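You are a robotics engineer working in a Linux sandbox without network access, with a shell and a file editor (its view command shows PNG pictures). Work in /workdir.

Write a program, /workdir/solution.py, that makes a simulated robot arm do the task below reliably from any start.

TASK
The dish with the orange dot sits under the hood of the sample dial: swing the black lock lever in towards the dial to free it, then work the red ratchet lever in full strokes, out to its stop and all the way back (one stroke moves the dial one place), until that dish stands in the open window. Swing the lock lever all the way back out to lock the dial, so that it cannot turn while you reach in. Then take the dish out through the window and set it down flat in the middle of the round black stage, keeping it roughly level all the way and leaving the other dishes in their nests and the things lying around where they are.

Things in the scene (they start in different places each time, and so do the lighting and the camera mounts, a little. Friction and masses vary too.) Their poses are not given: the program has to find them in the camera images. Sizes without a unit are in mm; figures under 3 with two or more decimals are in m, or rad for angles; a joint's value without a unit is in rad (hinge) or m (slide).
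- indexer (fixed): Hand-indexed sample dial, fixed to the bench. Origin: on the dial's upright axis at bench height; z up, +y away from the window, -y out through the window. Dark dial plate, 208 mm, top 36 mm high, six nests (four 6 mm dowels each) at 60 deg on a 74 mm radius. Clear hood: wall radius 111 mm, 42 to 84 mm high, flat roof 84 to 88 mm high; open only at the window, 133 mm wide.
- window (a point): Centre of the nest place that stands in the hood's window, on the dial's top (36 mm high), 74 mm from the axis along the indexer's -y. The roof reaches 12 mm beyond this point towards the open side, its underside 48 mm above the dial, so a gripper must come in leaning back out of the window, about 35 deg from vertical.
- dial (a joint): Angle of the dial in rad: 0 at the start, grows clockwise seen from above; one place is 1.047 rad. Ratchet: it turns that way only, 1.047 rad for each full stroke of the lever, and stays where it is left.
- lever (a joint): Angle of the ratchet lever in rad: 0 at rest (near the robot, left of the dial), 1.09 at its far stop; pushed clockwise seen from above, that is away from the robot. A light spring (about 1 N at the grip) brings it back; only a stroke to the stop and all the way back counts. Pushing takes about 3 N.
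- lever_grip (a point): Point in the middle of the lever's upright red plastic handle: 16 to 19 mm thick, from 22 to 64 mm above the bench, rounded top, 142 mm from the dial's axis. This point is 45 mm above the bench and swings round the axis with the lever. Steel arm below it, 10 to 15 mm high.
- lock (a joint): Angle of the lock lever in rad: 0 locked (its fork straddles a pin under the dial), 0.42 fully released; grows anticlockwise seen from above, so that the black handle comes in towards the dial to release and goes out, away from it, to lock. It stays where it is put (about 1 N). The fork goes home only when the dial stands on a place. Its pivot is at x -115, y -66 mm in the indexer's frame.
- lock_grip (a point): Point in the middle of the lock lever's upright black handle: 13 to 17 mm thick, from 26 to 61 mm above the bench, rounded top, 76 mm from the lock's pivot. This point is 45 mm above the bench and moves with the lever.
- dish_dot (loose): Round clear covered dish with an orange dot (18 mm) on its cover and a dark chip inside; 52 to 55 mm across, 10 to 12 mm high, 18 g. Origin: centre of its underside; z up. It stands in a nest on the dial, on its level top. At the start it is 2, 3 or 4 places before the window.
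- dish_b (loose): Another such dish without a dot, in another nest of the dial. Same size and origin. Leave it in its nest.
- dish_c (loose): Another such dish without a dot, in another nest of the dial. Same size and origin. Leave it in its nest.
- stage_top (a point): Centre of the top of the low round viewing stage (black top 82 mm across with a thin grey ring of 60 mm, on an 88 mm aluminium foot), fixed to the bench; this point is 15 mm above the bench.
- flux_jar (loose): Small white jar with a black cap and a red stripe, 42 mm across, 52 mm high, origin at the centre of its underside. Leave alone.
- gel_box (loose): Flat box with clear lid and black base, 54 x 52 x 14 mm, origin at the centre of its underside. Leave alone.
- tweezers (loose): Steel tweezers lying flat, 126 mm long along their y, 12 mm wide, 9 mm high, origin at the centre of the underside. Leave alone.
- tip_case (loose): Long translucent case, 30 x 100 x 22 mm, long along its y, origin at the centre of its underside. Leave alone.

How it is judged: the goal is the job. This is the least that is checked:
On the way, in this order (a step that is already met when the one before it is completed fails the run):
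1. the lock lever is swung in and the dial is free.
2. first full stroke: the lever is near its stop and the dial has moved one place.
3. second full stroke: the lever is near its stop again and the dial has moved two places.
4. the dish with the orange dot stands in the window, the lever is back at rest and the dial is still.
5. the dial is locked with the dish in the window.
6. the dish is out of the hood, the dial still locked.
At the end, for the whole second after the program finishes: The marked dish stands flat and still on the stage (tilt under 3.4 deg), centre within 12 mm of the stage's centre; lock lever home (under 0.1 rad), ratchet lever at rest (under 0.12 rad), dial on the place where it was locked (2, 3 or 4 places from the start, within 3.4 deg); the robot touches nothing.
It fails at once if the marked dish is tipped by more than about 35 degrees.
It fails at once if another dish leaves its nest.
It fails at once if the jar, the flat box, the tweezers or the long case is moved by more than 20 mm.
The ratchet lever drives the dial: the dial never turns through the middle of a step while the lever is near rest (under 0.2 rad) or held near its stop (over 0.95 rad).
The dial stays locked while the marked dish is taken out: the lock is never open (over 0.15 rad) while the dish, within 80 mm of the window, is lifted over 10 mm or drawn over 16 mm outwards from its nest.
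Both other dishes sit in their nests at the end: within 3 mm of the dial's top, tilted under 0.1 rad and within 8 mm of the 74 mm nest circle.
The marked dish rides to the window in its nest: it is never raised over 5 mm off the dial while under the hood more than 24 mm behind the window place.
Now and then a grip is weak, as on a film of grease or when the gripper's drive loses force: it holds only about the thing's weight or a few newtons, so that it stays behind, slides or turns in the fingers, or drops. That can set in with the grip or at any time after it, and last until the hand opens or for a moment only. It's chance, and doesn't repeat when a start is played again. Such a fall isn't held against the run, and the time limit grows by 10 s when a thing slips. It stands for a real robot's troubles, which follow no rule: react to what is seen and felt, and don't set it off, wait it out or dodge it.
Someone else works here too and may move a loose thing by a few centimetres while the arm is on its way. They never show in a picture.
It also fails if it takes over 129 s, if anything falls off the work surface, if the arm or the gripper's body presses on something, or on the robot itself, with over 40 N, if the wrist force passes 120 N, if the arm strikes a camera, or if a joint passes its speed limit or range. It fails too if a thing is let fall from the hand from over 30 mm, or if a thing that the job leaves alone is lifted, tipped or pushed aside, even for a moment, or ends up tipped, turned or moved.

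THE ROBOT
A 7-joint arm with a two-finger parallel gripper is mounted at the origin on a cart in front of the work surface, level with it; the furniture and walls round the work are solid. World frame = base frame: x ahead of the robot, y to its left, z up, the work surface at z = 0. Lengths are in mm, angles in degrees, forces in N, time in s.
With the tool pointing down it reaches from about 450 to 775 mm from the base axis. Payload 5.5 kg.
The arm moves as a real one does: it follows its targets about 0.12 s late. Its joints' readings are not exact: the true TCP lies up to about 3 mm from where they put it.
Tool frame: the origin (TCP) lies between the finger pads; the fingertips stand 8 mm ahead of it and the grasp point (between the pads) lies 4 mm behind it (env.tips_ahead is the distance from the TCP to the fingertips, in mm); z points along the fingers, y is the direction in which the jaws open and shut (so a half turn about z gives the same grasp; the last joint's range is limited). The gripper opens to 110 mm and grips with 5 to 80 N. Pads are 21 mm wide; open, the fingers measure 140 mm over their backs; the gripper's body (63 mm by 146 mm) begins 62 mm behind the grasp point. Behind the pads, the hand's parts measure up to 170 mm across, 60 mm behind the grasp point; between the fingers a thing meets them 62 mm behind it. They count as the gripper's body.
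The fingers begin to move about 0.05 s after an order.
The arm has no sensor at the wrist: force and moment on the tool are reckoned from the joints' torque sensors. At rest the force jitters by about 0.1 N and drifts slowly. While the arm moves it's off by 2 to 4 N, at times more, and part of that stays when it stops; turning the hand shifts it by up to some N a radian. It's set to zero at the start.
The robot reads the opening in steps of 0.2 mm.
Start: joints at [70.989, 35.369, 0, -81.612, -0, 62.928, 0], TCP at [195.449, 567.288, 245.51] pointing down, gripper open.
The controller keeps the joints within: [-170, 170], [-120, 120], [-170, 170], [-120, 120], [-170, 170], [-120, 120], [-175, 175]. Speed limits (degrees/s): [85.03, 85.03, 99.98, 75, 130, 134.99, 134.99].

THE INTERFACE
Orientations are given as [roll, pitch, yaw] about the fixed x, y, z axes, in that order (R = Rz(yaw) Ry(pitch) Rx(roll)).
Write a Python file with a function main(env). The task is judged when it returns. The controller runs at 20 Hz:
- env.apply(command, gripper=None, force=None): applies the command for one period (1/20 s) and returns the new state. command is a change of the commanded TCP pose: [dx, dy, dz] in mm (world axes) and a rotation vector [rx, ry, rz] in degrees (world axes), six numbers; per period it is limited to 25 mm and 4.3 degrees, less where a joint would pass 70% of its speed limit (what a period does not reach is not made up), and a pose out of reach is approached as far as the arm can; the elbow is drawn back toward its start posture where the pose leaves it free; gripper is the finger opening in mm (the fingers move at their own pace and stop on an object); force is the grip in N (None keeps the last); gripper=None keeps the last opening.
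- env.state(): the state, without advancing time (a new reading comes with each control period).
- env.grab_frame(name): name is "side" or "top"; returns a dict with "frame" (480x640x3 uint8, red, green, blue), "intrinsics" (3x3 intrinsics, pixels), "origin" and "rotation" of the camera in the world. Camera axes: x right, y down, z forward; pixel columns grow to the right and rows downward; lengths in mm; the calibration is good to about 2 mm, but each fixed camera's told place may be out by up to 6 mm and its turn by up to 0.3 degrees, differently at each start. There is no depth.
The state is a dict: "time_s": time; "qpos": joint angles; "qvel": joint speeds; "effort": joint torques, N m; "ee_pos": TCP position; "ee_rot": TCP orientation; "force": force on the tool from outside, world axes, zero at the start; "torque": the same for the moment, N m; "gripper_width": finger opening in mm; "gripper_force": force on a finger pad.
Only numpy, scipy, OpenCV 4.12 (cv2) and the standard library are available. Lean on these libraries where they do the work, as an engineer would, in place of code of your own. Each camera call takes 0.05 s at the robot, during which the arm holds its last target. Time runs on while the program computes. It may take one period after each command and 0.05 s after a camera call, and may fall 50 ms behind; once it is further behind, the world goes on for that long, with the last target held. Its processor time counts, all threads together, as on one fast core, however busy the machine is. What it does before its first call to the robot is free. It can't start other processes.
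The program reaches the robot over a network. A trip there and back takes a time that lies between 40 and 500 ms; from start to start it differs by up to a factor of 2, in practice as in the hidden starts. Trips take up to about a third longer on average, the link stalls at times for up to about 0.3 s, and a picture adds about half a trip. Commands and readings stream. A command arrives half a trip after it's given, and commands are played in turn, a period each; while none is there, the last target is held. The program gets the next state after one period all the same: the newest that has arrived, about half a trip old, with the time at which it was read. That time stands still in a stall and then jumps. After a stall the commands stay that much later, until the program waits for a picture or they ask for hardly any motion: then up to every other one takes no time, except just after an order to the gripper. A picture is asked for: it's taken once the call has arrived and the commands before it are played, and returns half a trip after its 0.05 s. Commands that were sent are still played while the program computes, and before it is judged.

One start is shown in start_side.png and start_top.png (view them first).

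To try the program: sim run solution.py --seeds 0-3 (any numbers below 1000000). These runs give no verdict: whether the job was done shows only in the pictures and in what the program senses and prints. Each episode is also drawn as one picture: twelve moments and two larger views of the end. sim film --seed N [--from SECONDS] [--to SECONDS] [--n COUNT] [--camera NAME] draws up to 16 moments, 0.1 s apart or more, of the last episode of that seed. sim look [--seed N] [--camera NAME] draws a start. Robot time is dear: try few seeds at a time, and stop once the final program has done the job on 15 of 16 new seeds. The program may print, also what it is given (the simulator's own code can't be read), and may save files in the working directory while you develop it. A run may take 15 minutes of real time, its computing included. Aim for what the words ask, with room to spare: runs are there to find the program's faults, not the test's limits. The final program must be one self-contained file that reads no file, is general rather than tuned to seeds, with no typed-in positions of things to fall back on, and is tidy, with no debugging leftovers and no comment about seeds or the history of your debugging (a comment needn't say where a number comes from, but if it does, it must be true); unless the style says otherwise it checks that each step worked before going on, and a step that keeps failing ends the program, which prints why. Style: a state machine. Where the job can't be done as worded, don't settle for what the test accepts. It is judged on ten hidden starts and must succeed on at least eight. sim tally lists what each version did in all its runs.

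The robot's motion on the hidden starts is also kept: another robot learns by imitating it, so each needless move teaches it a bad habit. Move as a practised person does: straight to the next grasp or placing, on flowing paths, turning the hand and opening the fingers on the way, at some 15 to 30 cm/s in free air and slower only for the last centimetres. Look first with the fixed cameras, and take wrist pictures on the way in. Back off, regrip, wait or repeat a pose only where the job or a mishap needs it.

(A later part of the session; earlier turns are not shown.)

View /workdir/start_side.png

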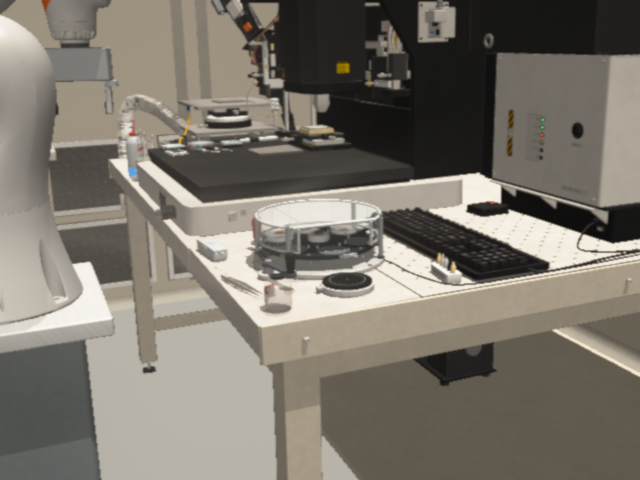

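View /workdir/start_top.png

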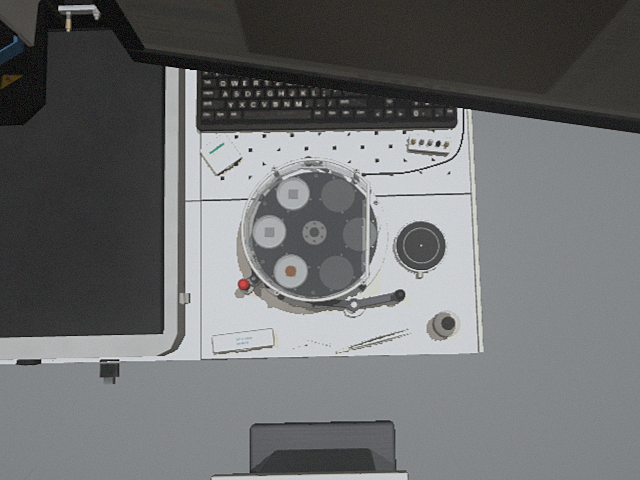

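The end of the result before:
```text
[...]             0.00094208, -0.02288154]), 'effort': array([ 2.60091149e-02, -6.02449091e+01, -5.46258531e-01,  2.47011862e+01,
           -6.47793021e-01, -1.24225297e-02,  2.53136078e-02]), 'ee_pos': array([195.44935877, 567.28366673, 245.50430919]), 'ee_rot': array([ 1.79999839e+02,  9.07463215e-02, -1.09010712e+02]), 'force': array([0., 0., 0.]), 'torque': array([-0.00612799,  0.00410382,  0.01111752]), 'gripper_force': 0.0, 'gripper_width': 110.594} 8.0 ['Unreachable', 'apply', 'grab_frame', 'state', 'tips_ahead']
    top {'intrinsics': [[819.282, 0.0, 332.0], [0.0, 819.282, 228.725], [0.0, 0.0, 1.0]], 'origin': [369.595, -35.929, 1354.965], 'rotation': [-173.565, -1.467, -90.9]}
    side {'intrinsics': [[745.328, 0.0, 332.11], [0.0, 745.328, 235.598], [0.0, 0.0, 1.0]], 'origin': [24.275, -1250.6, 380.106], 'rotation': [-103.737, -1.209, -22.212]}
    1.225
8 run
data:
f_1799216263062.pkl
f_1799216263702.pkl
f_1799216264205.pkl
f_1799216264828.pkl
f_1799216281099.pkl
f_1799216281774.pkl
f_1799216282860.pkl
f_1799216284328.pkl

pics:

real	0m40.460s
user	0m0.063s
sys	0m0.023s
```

```bash
cd /workdir; cat > view.py <<'E'
import pickle,glob,cv2,numpy as np
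D=[pickle.load(open(f,'rb')) for f in sorted(glob.glob('data/f_*.pkl'))]
for d in D: print(d['top']['origin'])
def mont(L,c): return np.vstack([np.hstack(L[i:i+c]) for i in range(0,len(L),c)])
cv2.imwrite('m_top.png',mont([cv2.resize(d['top']['frame'][110:390,170:510,::-1],None,fx=2.5,fy=2.5,interpolation=cv2.INTER_CUBIC) for d in D[:4]],2))
cv2.imwrite('m_top2.png',mont([cv2.resize(d['top']['frame'][110:390,170:510,::-1],None,fx=2.5,fy=2.5,interpolation=cv2.INTER_CUBIC) for d in D[4:]],2))
cv2.imwrite('m_side.png',mont([cv2.resize(d['side']['frame'][170:340,160:460,::-1],None,fx=3,fy=3,interpolation=cv2.INTER_CUBIC) for d in D],2))
E
python3 view.py
```

View /workdir/m_top.png

View /workdir/m_top2.png

View /workdir/m_side.png

```text
[ 368.49874599  -34.16372474 1362.72735032]
[ 368.27497623  -44.85431929 1358.24359789]
[ 354.54689888  -52.37888487 1387.1125695 ]
[ 369.7972092  -52.8050063 1382.0294744]
[ 352.66423031  -65.18671872 1385.74767935]
[ 344.88417319  -46.46306492 1384.84953812]
[ 370.46504998  -46.64759356 1354.84133717]
[ 369.59494745  -35.92870128 1354.9647718 ]
```

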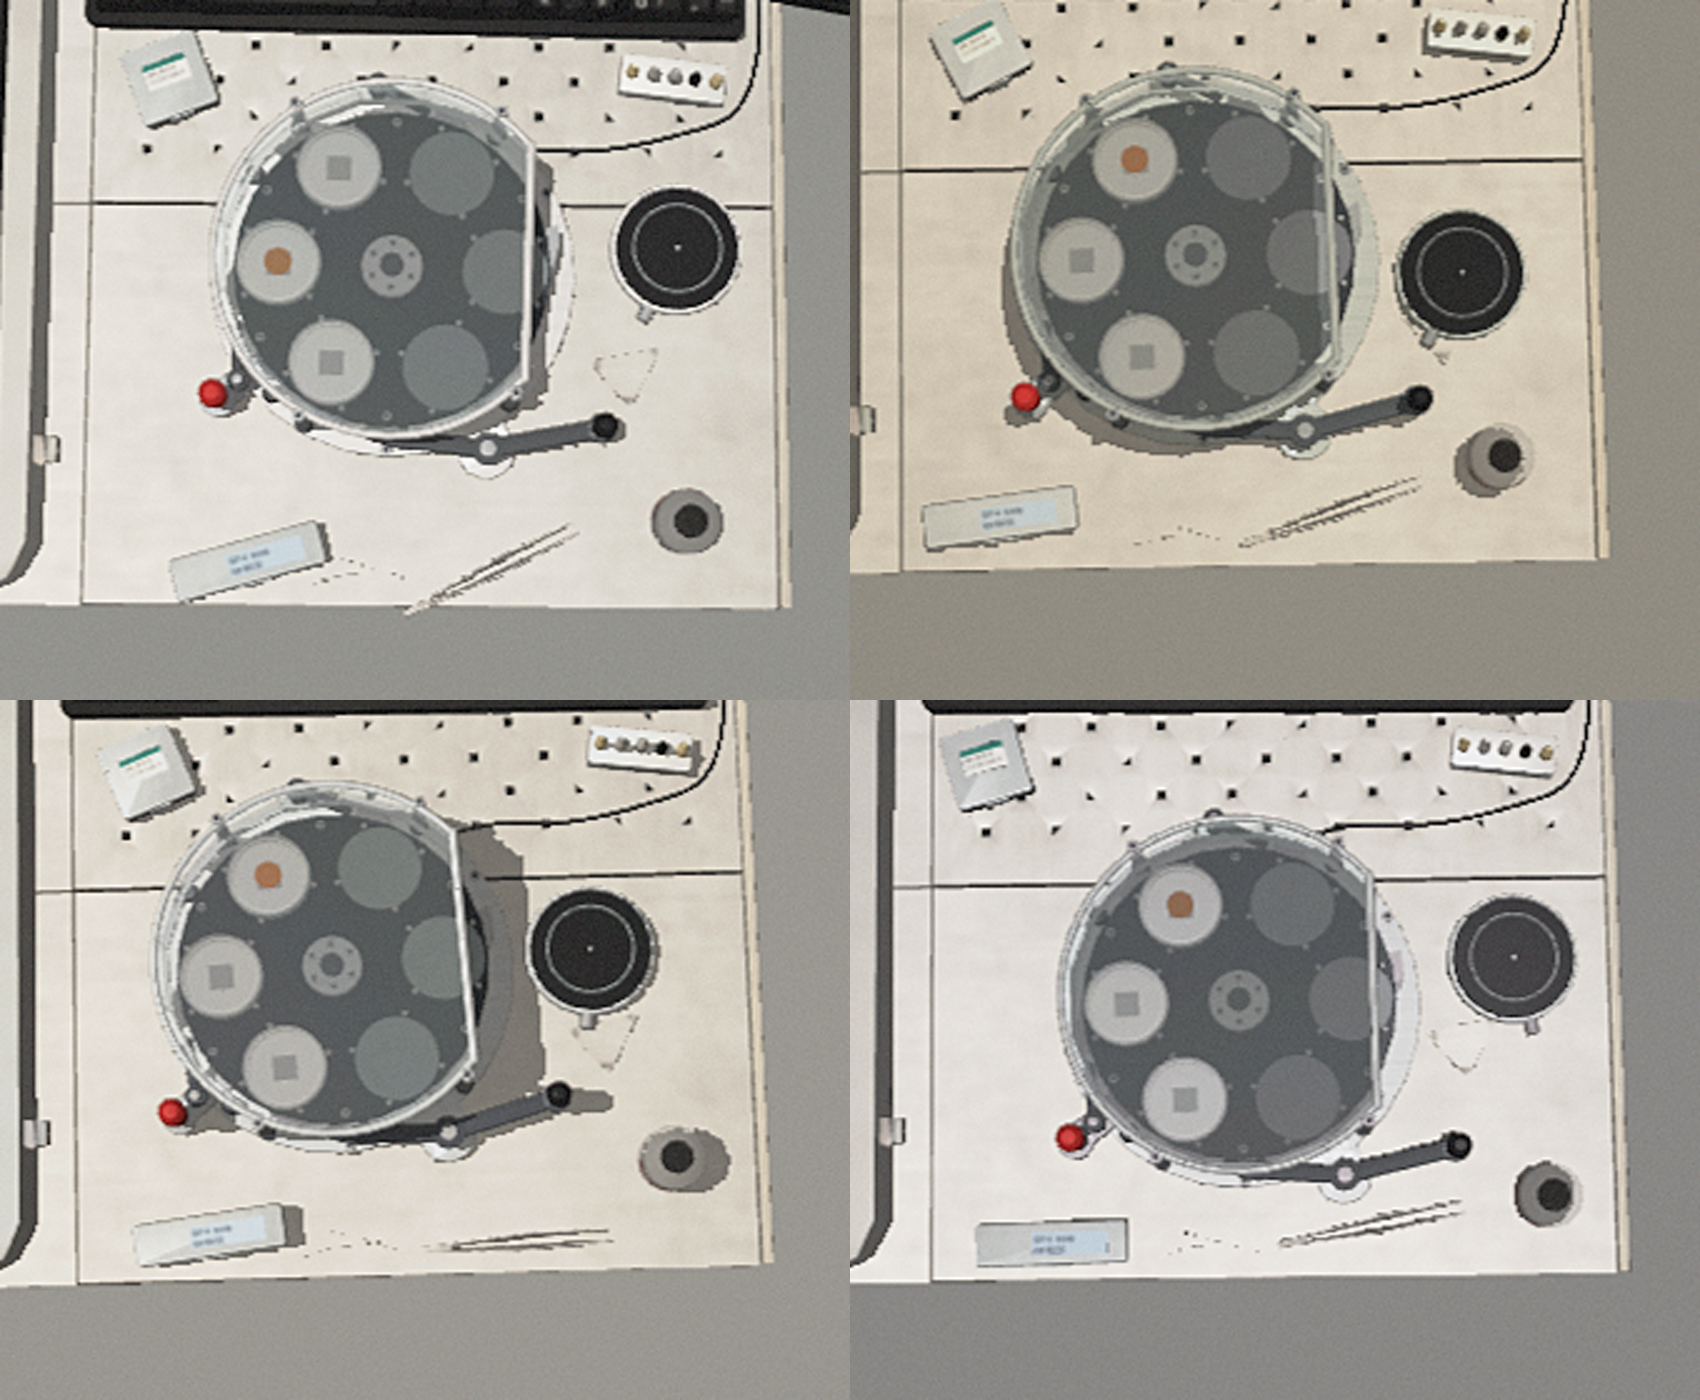

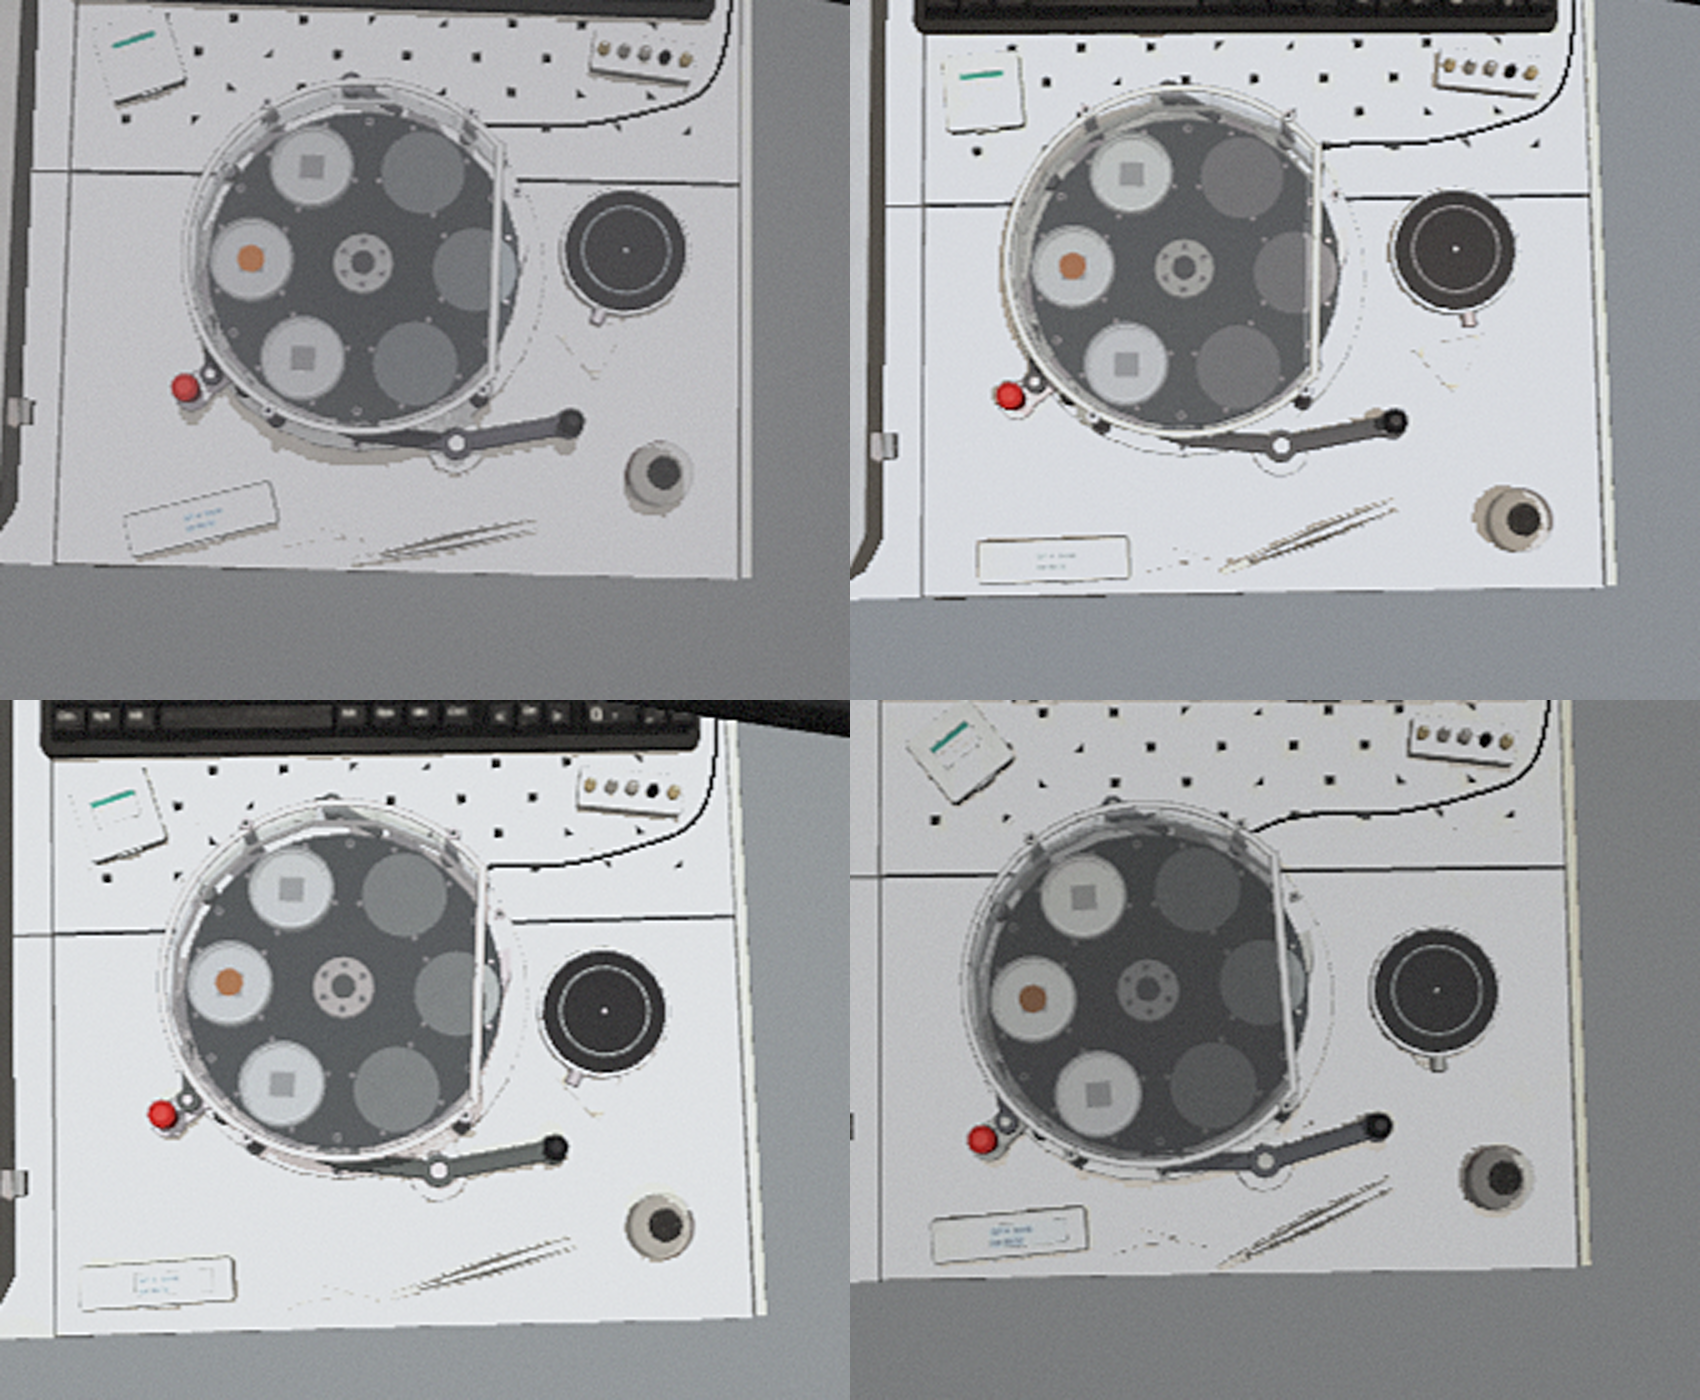

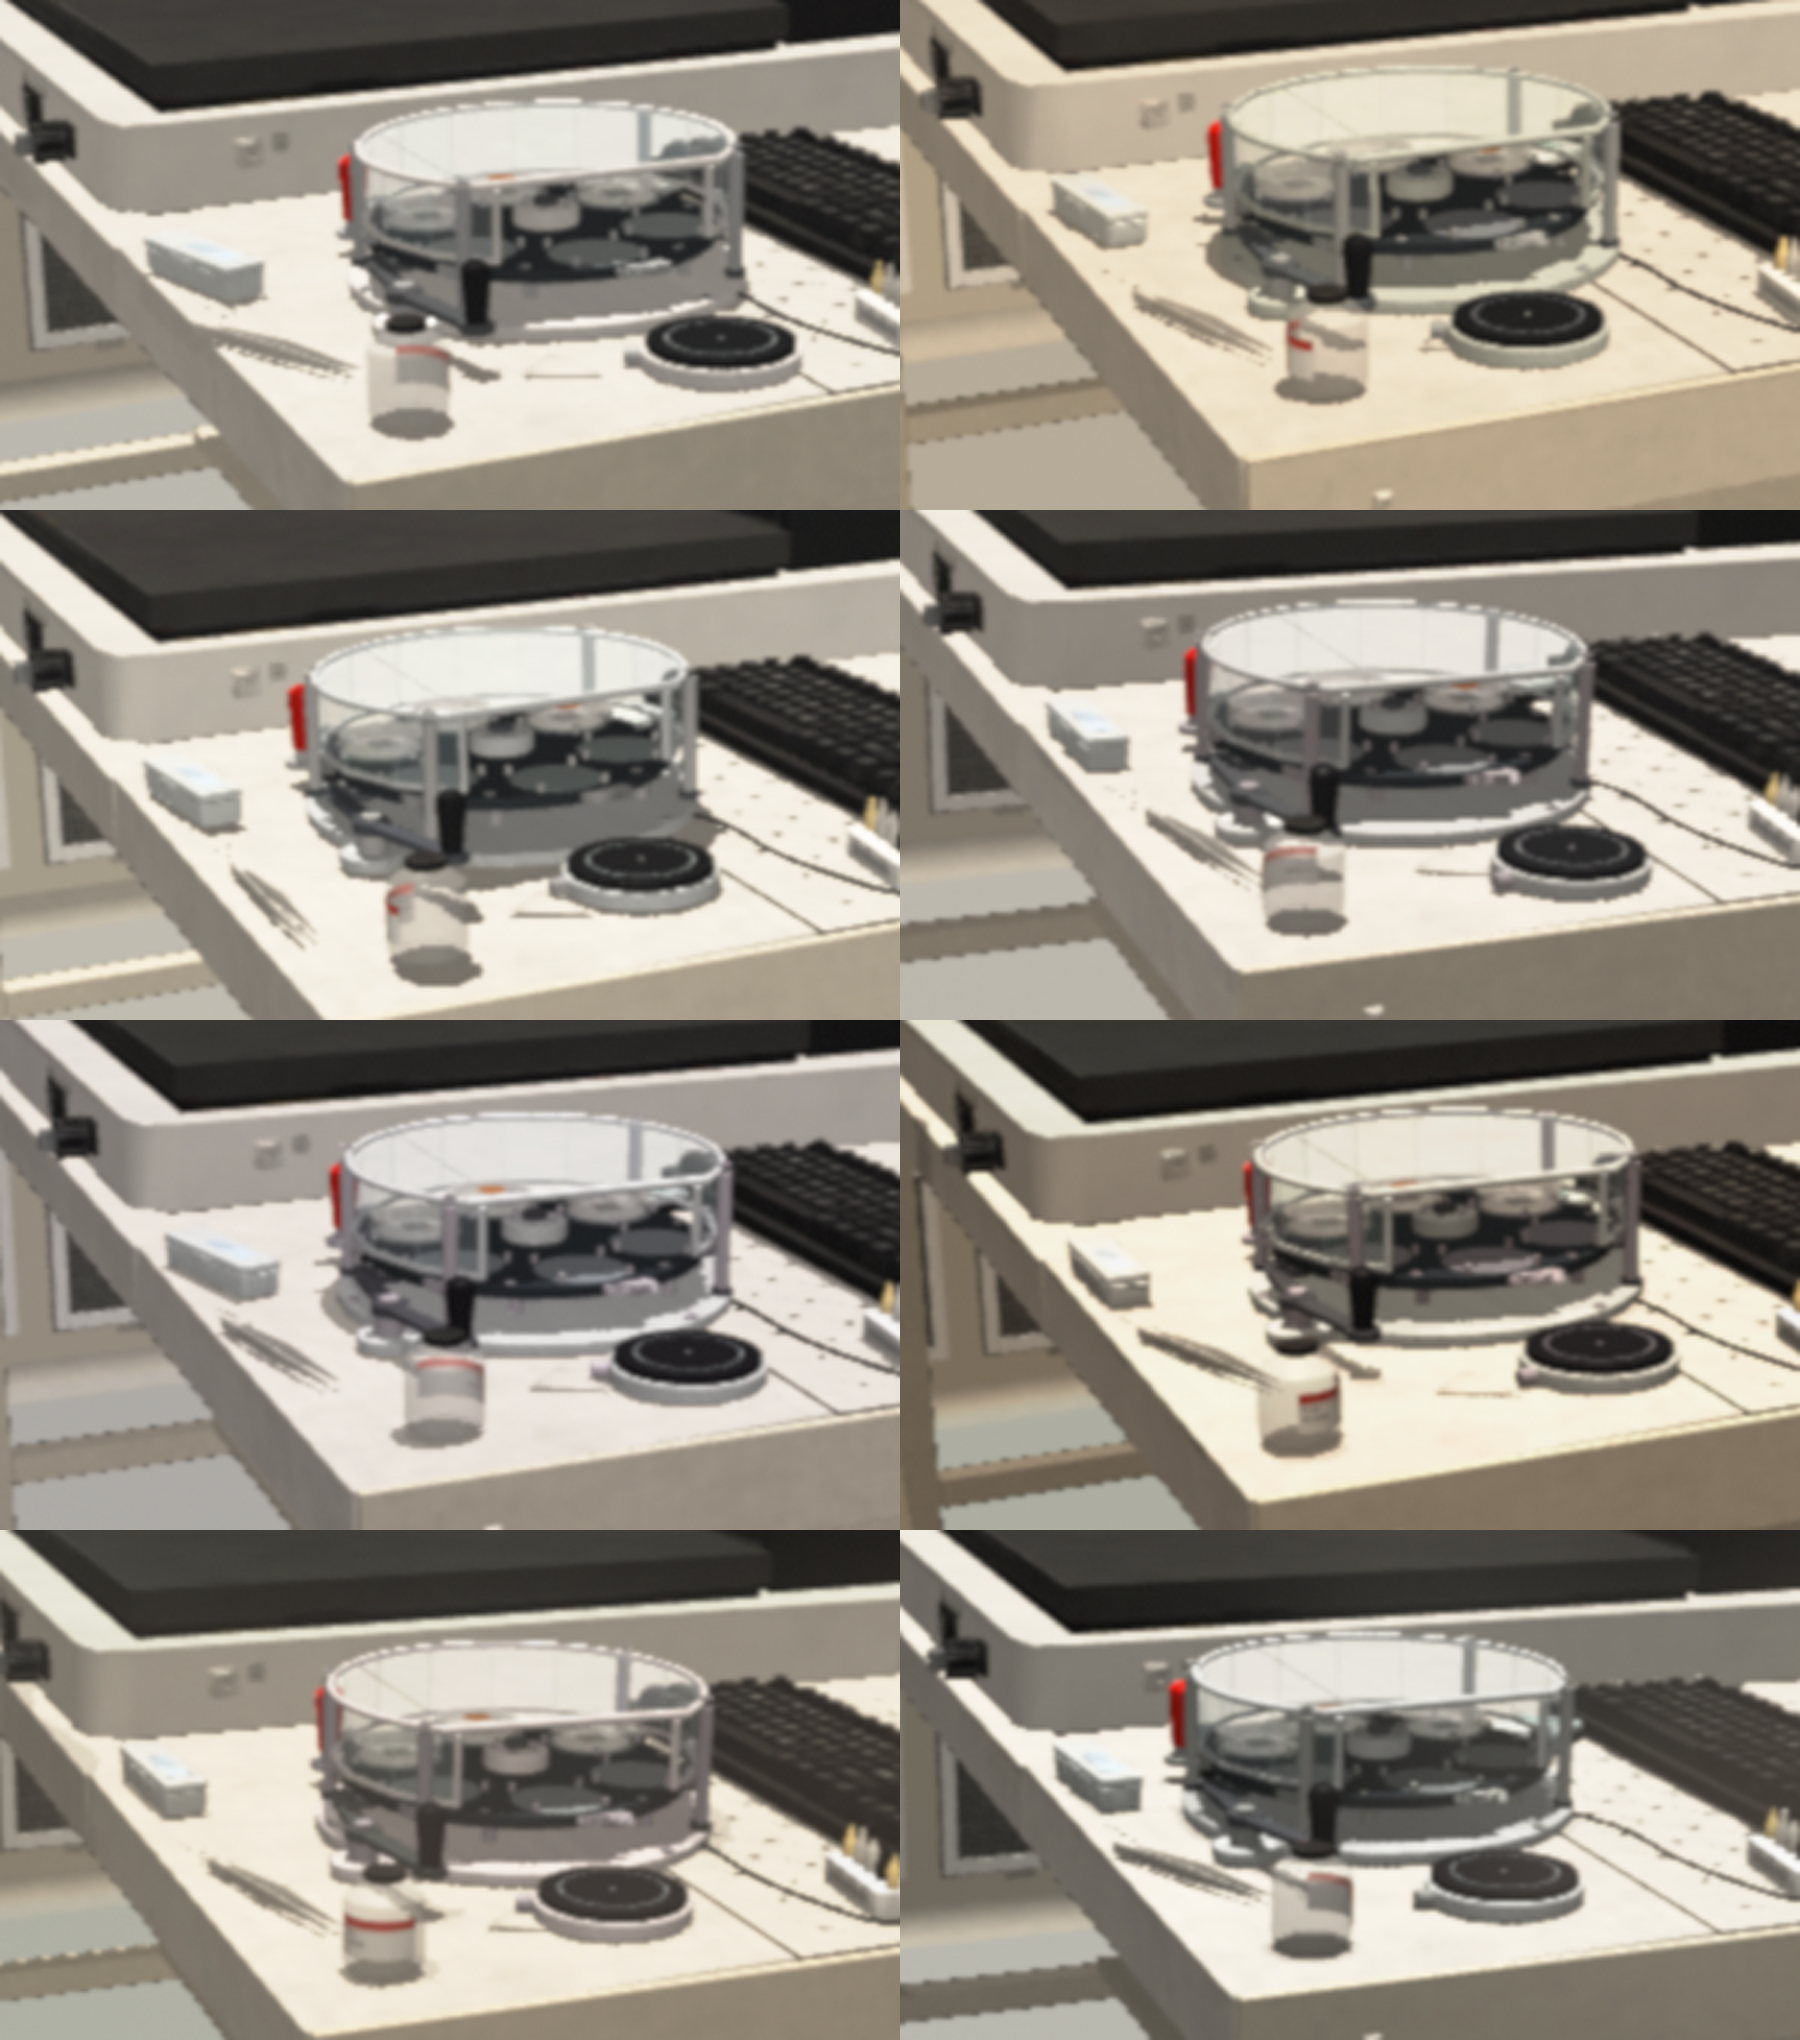

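```bash
cd /workdir; cat > lib.py <<'E'
import pickle,glob,cv2,numpy as np
from scipy.spatial.transform import Rotation as Rot
def load(p='data/f_*.pkl'): return [pickle.load(open(f,'rb')) for f in sorted(glob.glob(p))]
def mont(L,c):
    L=list(L)
    while len(L)%c: L.append(np.zeros_like(L[0]))
    return np.vstack([np.hstack(L[i:i+c]) for i in range(0,len(L),c)])
def proj(f,P):
    R=Rot.from_euler('xyz',f['rotation'],degrees=True).as_matrix()
    q=(np.asarray(P)-f['origin'])@R@np.asarray(f['intrinsics']).T
    return q[...,:2]/q[...,2:]
def back(f,uv,z):
    R=Rot.from_euler('xyz',f['rotation'],degrees=True).as_matrix()
    d=R@np.linalg.solve(f['intrinsics'],[uv[0],uv[1],1.]);o=np.asarray(f['origin'])
    return o+d*(z-o[2])/d[2]
def rect(f,c,z,half,res,yaw=0):
    a=np.arange(-half,half,res); U,V=np.meshgrid(a,a)
    X,Y=U,-V
    P=np.stack([c[0]+np.cos(yaw)*X-np.sin(yaw)*Y,c[1]+np.sin(yaw)*X+np.cos(yaw)*Y,0*U+z],-1)
    return cv2.remap(f['frame'],proj(f,P).astype('f4'),None,cv2.INTER_CUBIC)
E
cat > v2.py <<'E'
from lib import *
D=load()
f=D[5]['top']
c=back(f,(170+(1184-850)/2.5-.3,110+268/2.5-.3),48);print(c)
im=rect(f,c,40,220,0.3)[...,::-1].copy()
for k in range(-200,201,50):
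    p=int((k+220)/.3); cv2.line(im,(p,0),(p,20),(0,0,255));cv2.putText(im,str(k),(p,35),0,.5,(0,0,255));cv2.line(im,(0,p),(20,p),(0,0,255));cv2.putText(im,str(-k),(22,p),0,.5,(0,0,255))
cv2.imwrite('a.png',im)
cv2.imwrite('b.png',np.hstack([D[5]['top']['frame'],D[5]['side']['frame']])[...,::-1])
for uv in [(185,340),(165,330),(185,70)]: print(back(D[5]['top'],uv,60))
E
python3 v2.py; sim look --seed 0 --camera x
```

View /workdir/a.png

View /workdir/b.png

```text
[549.9348751   -5.00957346  48.        ]
[352.3479236  187.07343773  60.        ]
[368.88619699 219.2265168   60.        ]
[801.10257763 189.20929252  60.        ]
refused: cameras: side, top
```

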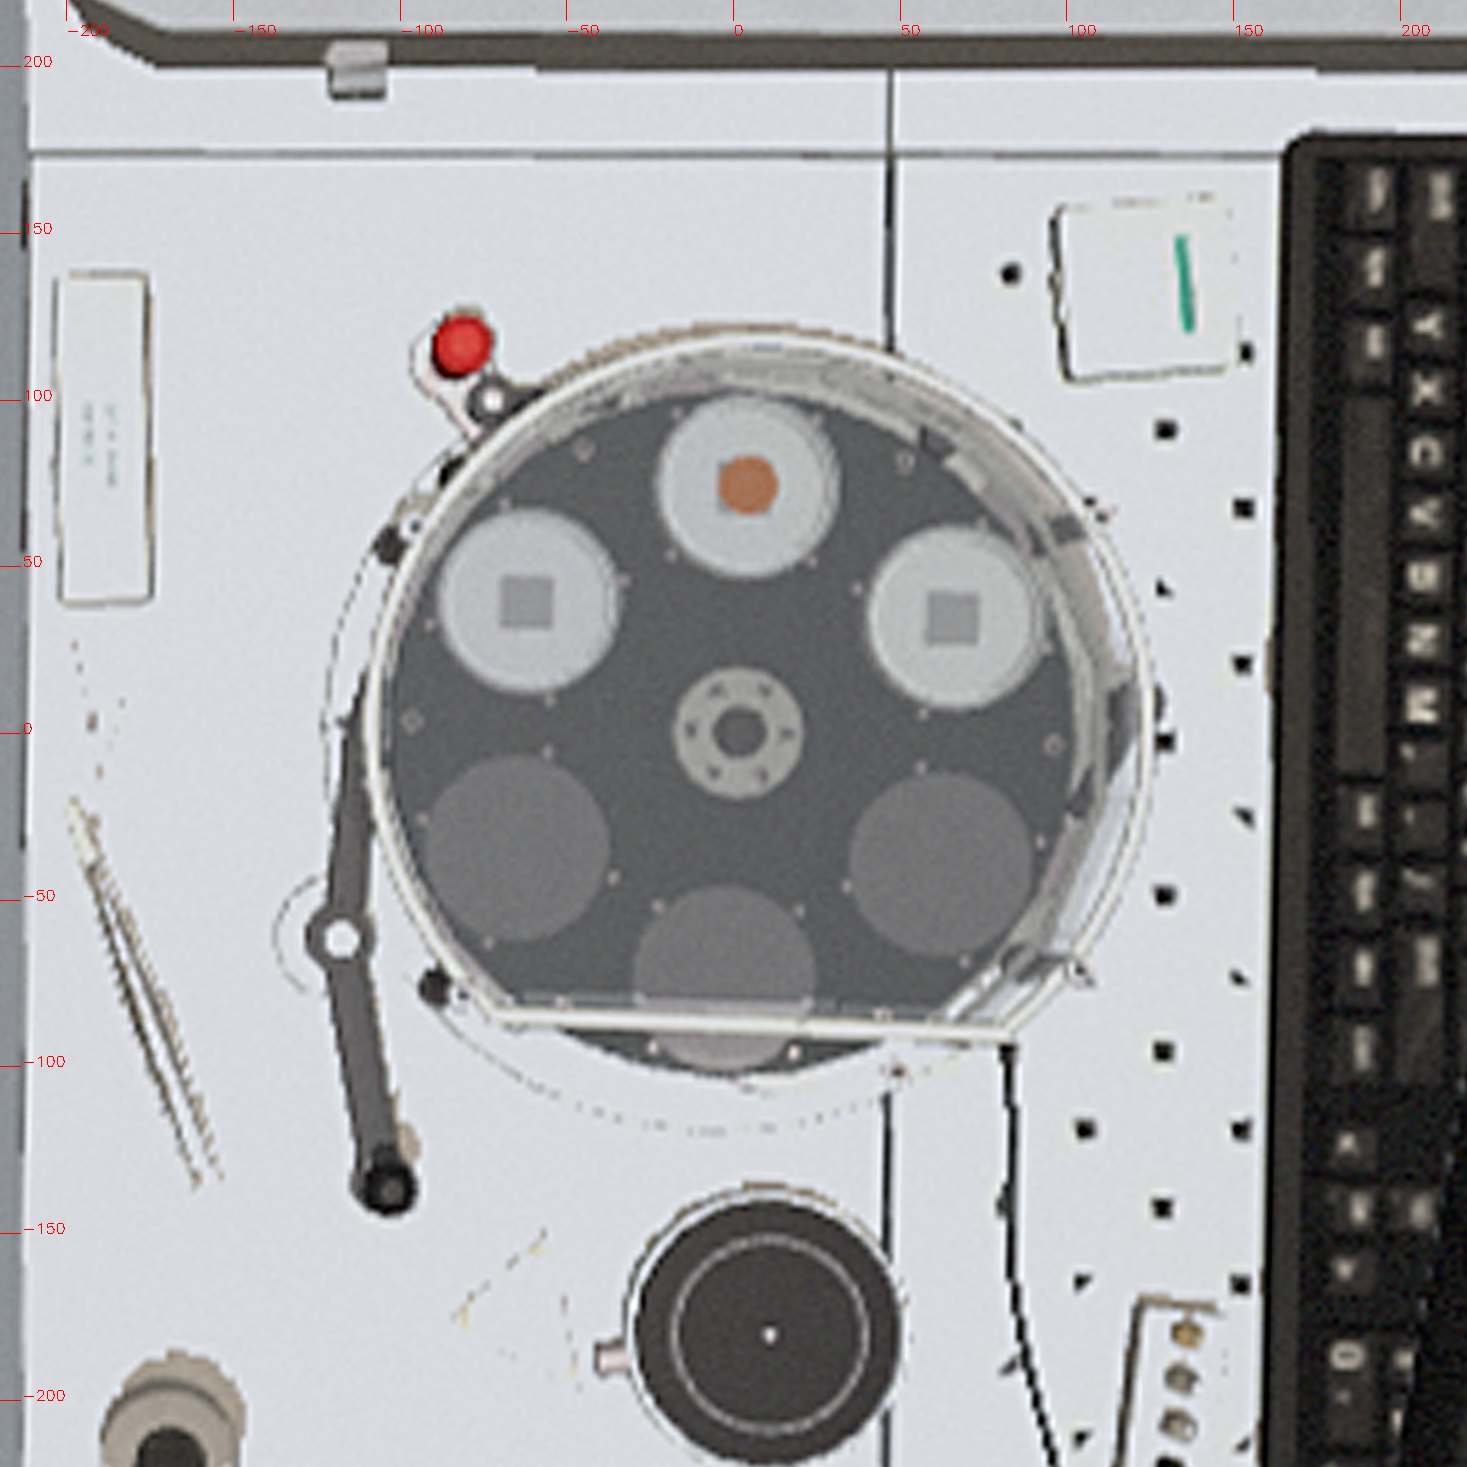

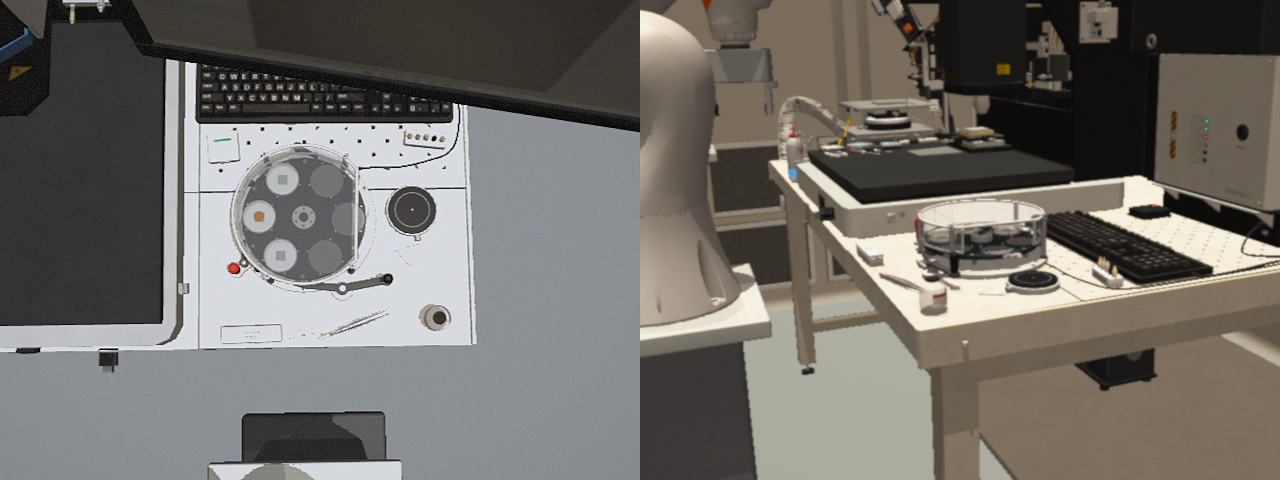

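```bash
cd /workdir; cat > v3.py <<'E'
from lib import *
from scipy import ndimage as ni
from scipy.optimize import least_squares
np.set_printoptions(precision=1,suppress=True,linewidth=200)
def blob(f,m):
    n,l,st,c=cv2.connectedComponentsWithStats(m.astype('u1'))
    return [(st[i,4],c[i]) for i in range(1,n) if st[i,4]>15]
def circle(f,c,z,r,sign,span=5):
    g=f['frame'].astype('f4').mean(2); c=np.array(c[:2],float)
    a=np.linspace(0,2*np.pi,72,endpoint=False); u=np.c_[np.cos(a),np.sin(a)]
    for sp in (span,3):
        rr=np.arange(r-sp,r+sp,.25)
        P=c+u[:,None]*rr[None,:,None]; P=np.dstack([P,np.full(P.shape[:2],z)])
        v=cv2.remap(g,proj(f,P).astype('f4'),None,cv2.INTER_CUBIC)
        e=-sign*ni.gaussian_filter1d(v,3,axis=1,order=1,mode='nearest')
        pts=c+u*rr[e.argmax(1)][:,None]
        s=least_squares(lambda x:np.linalg.norm(pts-x[:2],axis=1)-x[2],[*c,r],loss='cauchy',f_scale=.4)
        c,r=s.x[:2],s.x[2]
    return c,r,(abs(s.fun)<1).mean()
def pol(v): return np.array([np.hypot(*v[:2]),np.degrees(np.arctan2(v[1],v[0]))])
U=lambda a:np.array([np.cos(np.radians(a)),np.sin(np.radians(a))])
if __name__=='__main__':
  for d in load():
    f=d['top'];h=cv2.cvtColor(f['frame'],cv2.COLOR_RGB2HSV).astype(int)
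    red=blob(f,((h[...,0]<5)|(h[...,0]>172))&(h[...,1]>120)&(h[...,2]>70)); org=blob(f,(h[...,0]>=6)&(h[...,0]<20)&(h[...,1]>85)&(h[...,2]>70))
    print('red',red,'org',org)
    r=back(f,max(red,key=lambda b:b[0])[1],57)[:2]
    v=rect(f,r+[85,-112],46,40,1).mean(2).astype('f4'); yy,xx=np.mgrid[-24:25,-24:25];q=np.hypot(xx,yy);T=((q>7.5)&(q<19.5)).astype('f4')
    v=cv2.copyMakeBorder(v,24,24,24,24,cv2.BORDER_REPLICATE)
    _,mx,_,l=cv2.minMaxLoc(cv2.matchTemplate(v,T,cv2.TM_CCOEFF_NORMED)); c=r+[85,-112]+[l[0]-40,40-l[1]]
    c,rr,q=circle(f,c,46,19.5,1); yaw=pol(r-c)[1]-128
    print(' hub',c,round(rr,1),round(mx,2),'red',pol(r-c))
    N=[circle(f,c+74*U(yaw-90+60*k),36 if k in(1,5) else 42,27,1) for k in range(1,6)]
    print(' nests',[(pol(n[0]-c)-[0,(-90+60*k+180)%360-180]).round(1).tolist()+[round(float(n[1]),1),round(float(n[2]),1)] for k,n in enumerate(N,1)])
    p,rr,q=circle(f,c+132.6*U(yaw+209.85),26,4.5,1,4); print(' pivot',pol(p-c)+[0,150.15],round(rr,1),q)
    k,rr,q=circle(f,p+76*U(yaw-78),55,8,-1,5); print(' lock',pol(k-p),round(rr,1),q)
    s,rr,q=circle(f,[548,-190],15,41,-1,30);s,rr,q=circle(f,s,15,41,-1,6); print(' stage',s,round(rr,1),q)
    v=rect(f,[600,150],0,40,.25).mean(2); x=v[100:200].mean(0).argmin()*.25+560
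    v=rect(f,[450,170],0,15,.25).mean(2); y=185-v.mean(1).argmin()*.25
    print(' seams',x,y)
E
python3 v3.py | sed 's/np.int32//g;s/array//g'
```

```text
red [((99), ([254.8, 267.1]))] org [((84), ([280.6, 214.1]))]
 hub [560.7 -26.9] 20.0 0.92 red [141.8 126.6]
 nests [[74.3, -1.7, 27.7, 0.9], [74.9, -2.2, 27.5, 0.7], [74.4, -2.8, 27.3, 0.8], [73.5, -2.2, 27.5, 0.9], [73.7, -1.6, 27.7, 0.9]]
 pivot [132.6  -1.5] 5.2 1.0
 lock [ 74.8 -80.1] 8.3 0.8472222222222222
 stage [ 564.2 -186.9] 41.9 0.4166666666666667
 seams 609.75 176.5
red [((99), ([239.9, 268.3]))] org [((89), ([283.5, 173.3]))]
 hub [534.7 -15. ] 19.7 0.94 red [141.4 129.5]
 nests [[73.7, 1.4, 27.7, 0.9], [75.2, 1.0, 27.1, 0.8], [74.3, 0.6, 27.2, 1.0], [73.7, 0.9, 27.4, 1.0], [73.5, 1.2, 27.7, 0.9]]
 pivot [132.5   1.5] 5.1 1.0
 lock [ 74.5 -76.3] 8.5 0.7777777777777778
 stage [ 523.8 -189.8] 40.6 1.0
 seams 600.75 182.75
red [((84), ([238.2, 274.5]))] org [((16), ([ 8.6, 71.8])), ((80), ([276.7, 179.6]))]
 hub [547.   -0.3] 19.7 0.94 red [142.5 131.8]
 nests [[74.3, 3.5, 27.9, 0.9], [75.7, 3.2, 27.2, 0.7], [74.5, 3.0, 27.3, 0.8], [73.8, 3.2, 27.5, 1.0], [74.1, 3.6, 27.8, 0.9]]
 pivot [133.6   3.9] 5.0 0.8611111111111112
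 lock [ 74.8 -73.8] 8.3 1.0
 stage [ 557.5 -174.1] 40.8 1.0
 seams 610.5 178.0
red [((88), ([257.6, 284.7]))] org [((78), ([301.6, 191.5]))]
 hub [519. -38.] 19.8 0.93 red [141.7 129. ]
 nests [[74.2, 1.0, 27.7, 1.0], [75.1, 0.7, 27.3, 0.9], [74.5, 0.2, 27.4, 1.0], [73.8, 0.5, 27.4, 1.0], [73.9, 0.9, 27.8, 0.9]]
 pivot [133.2   1.1] 5.1 1.0
 lock [ 74.7 -76.9] 8.3 0.7361111111111112
 stage [ 562.2 -214.3] 42.3 0.4722222222222222
 seams 605.25 171.0
red [((84), ([243.6, 264.5]))] org [((82), ([269.8, 212.8]))]
 hub [540.2 -29.7] 19.5 0.94 red [142.1 127.2]
 nests [[74.1, -1.0, 27.7, 0.9], [75.3, -1.2, 27.0, 0.7], [74.3, -1.3, 27.3, 0.8], [74.1, -1.1, 27.5, 1.0], [74.1, -0.9, 27.8, 0.9]]
 pivot [133.   -0.8] 5.2 1.0
 lock [ 74.2 -79.9] 9.5 0.7083333333333334
 stage [ 557.3 -206.1] 40.9 1.0
 seams 605.5 173.75
red [((92), ([233.3, 268. ]))] org [((66), ([17.8, 70.9])), ((79), ([258.4, 215.8]))]
 hub [550.5  -4.9] 19.3 0.92 red [141.8 126.2]
 nests [[73.5, -2.2, 27.6, 0.9], [74.8, -2.4, 27.0, 0.8], [74.2, -2.8, 27.1, 0.9], [73.7, -2.5, 27.2, 1.0], [73.9, -2.1, 27.7, 0.9]]
 pivot [132.6  -1.9] 5.3 1.0
 lock [ 74.6 -80.4] 8.2 0.8611111111111112
 stage [ 564.3 -187.6] 40.6 1.0
 seams 604.0 175.25
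red [((94), ([234.4, 275.4]))] org [((83), ([261.2, 222.5]))]
 hub [551.7 -18.1] 19.5 0.93 red [141.4 124.1]
 nests [[73.8, -4.2, 27.6, 0.9], [75.1, -4.3, 27.2, 0.8], [74.1, -4.8, 27.3, 0.8], [73.5, -4.5, 27.4, 1.0], [73.7, -4.1, 27.6, 1.0]]
 pivot [132.2  -3.9] 5.3 1.0
 lock [ 74.2 -81.9] 8.4 0.7083333333333334
 stage [ 534.2 -188.9] 40.4 1.0
 seams 599.75 177.0
red [((95), ([222.3, 285.5]))] org [((83), ([242.6, 229.2]))]
 hub [522.7  -2.3] 19.8 0.92 red [141.9 132.1]
 nests [[74.4, 4.1, 27.6, 0.9], [75.1, 3.5, 27.2, 0.9], [74.2, 3.2, 27.4, 1.0], [73.5, 3.6, 27.4, 1.0], [73.6, 3.9, 27.8, 0.9]]
 pivot [132.8   4.3] 5.1 1.0
 lock [ 72.9 -74.5] 9.6 0.8333333333333334
 stage [ 523.7 -191.7] 40.7 1.0
 seams 606.75 176.0
```

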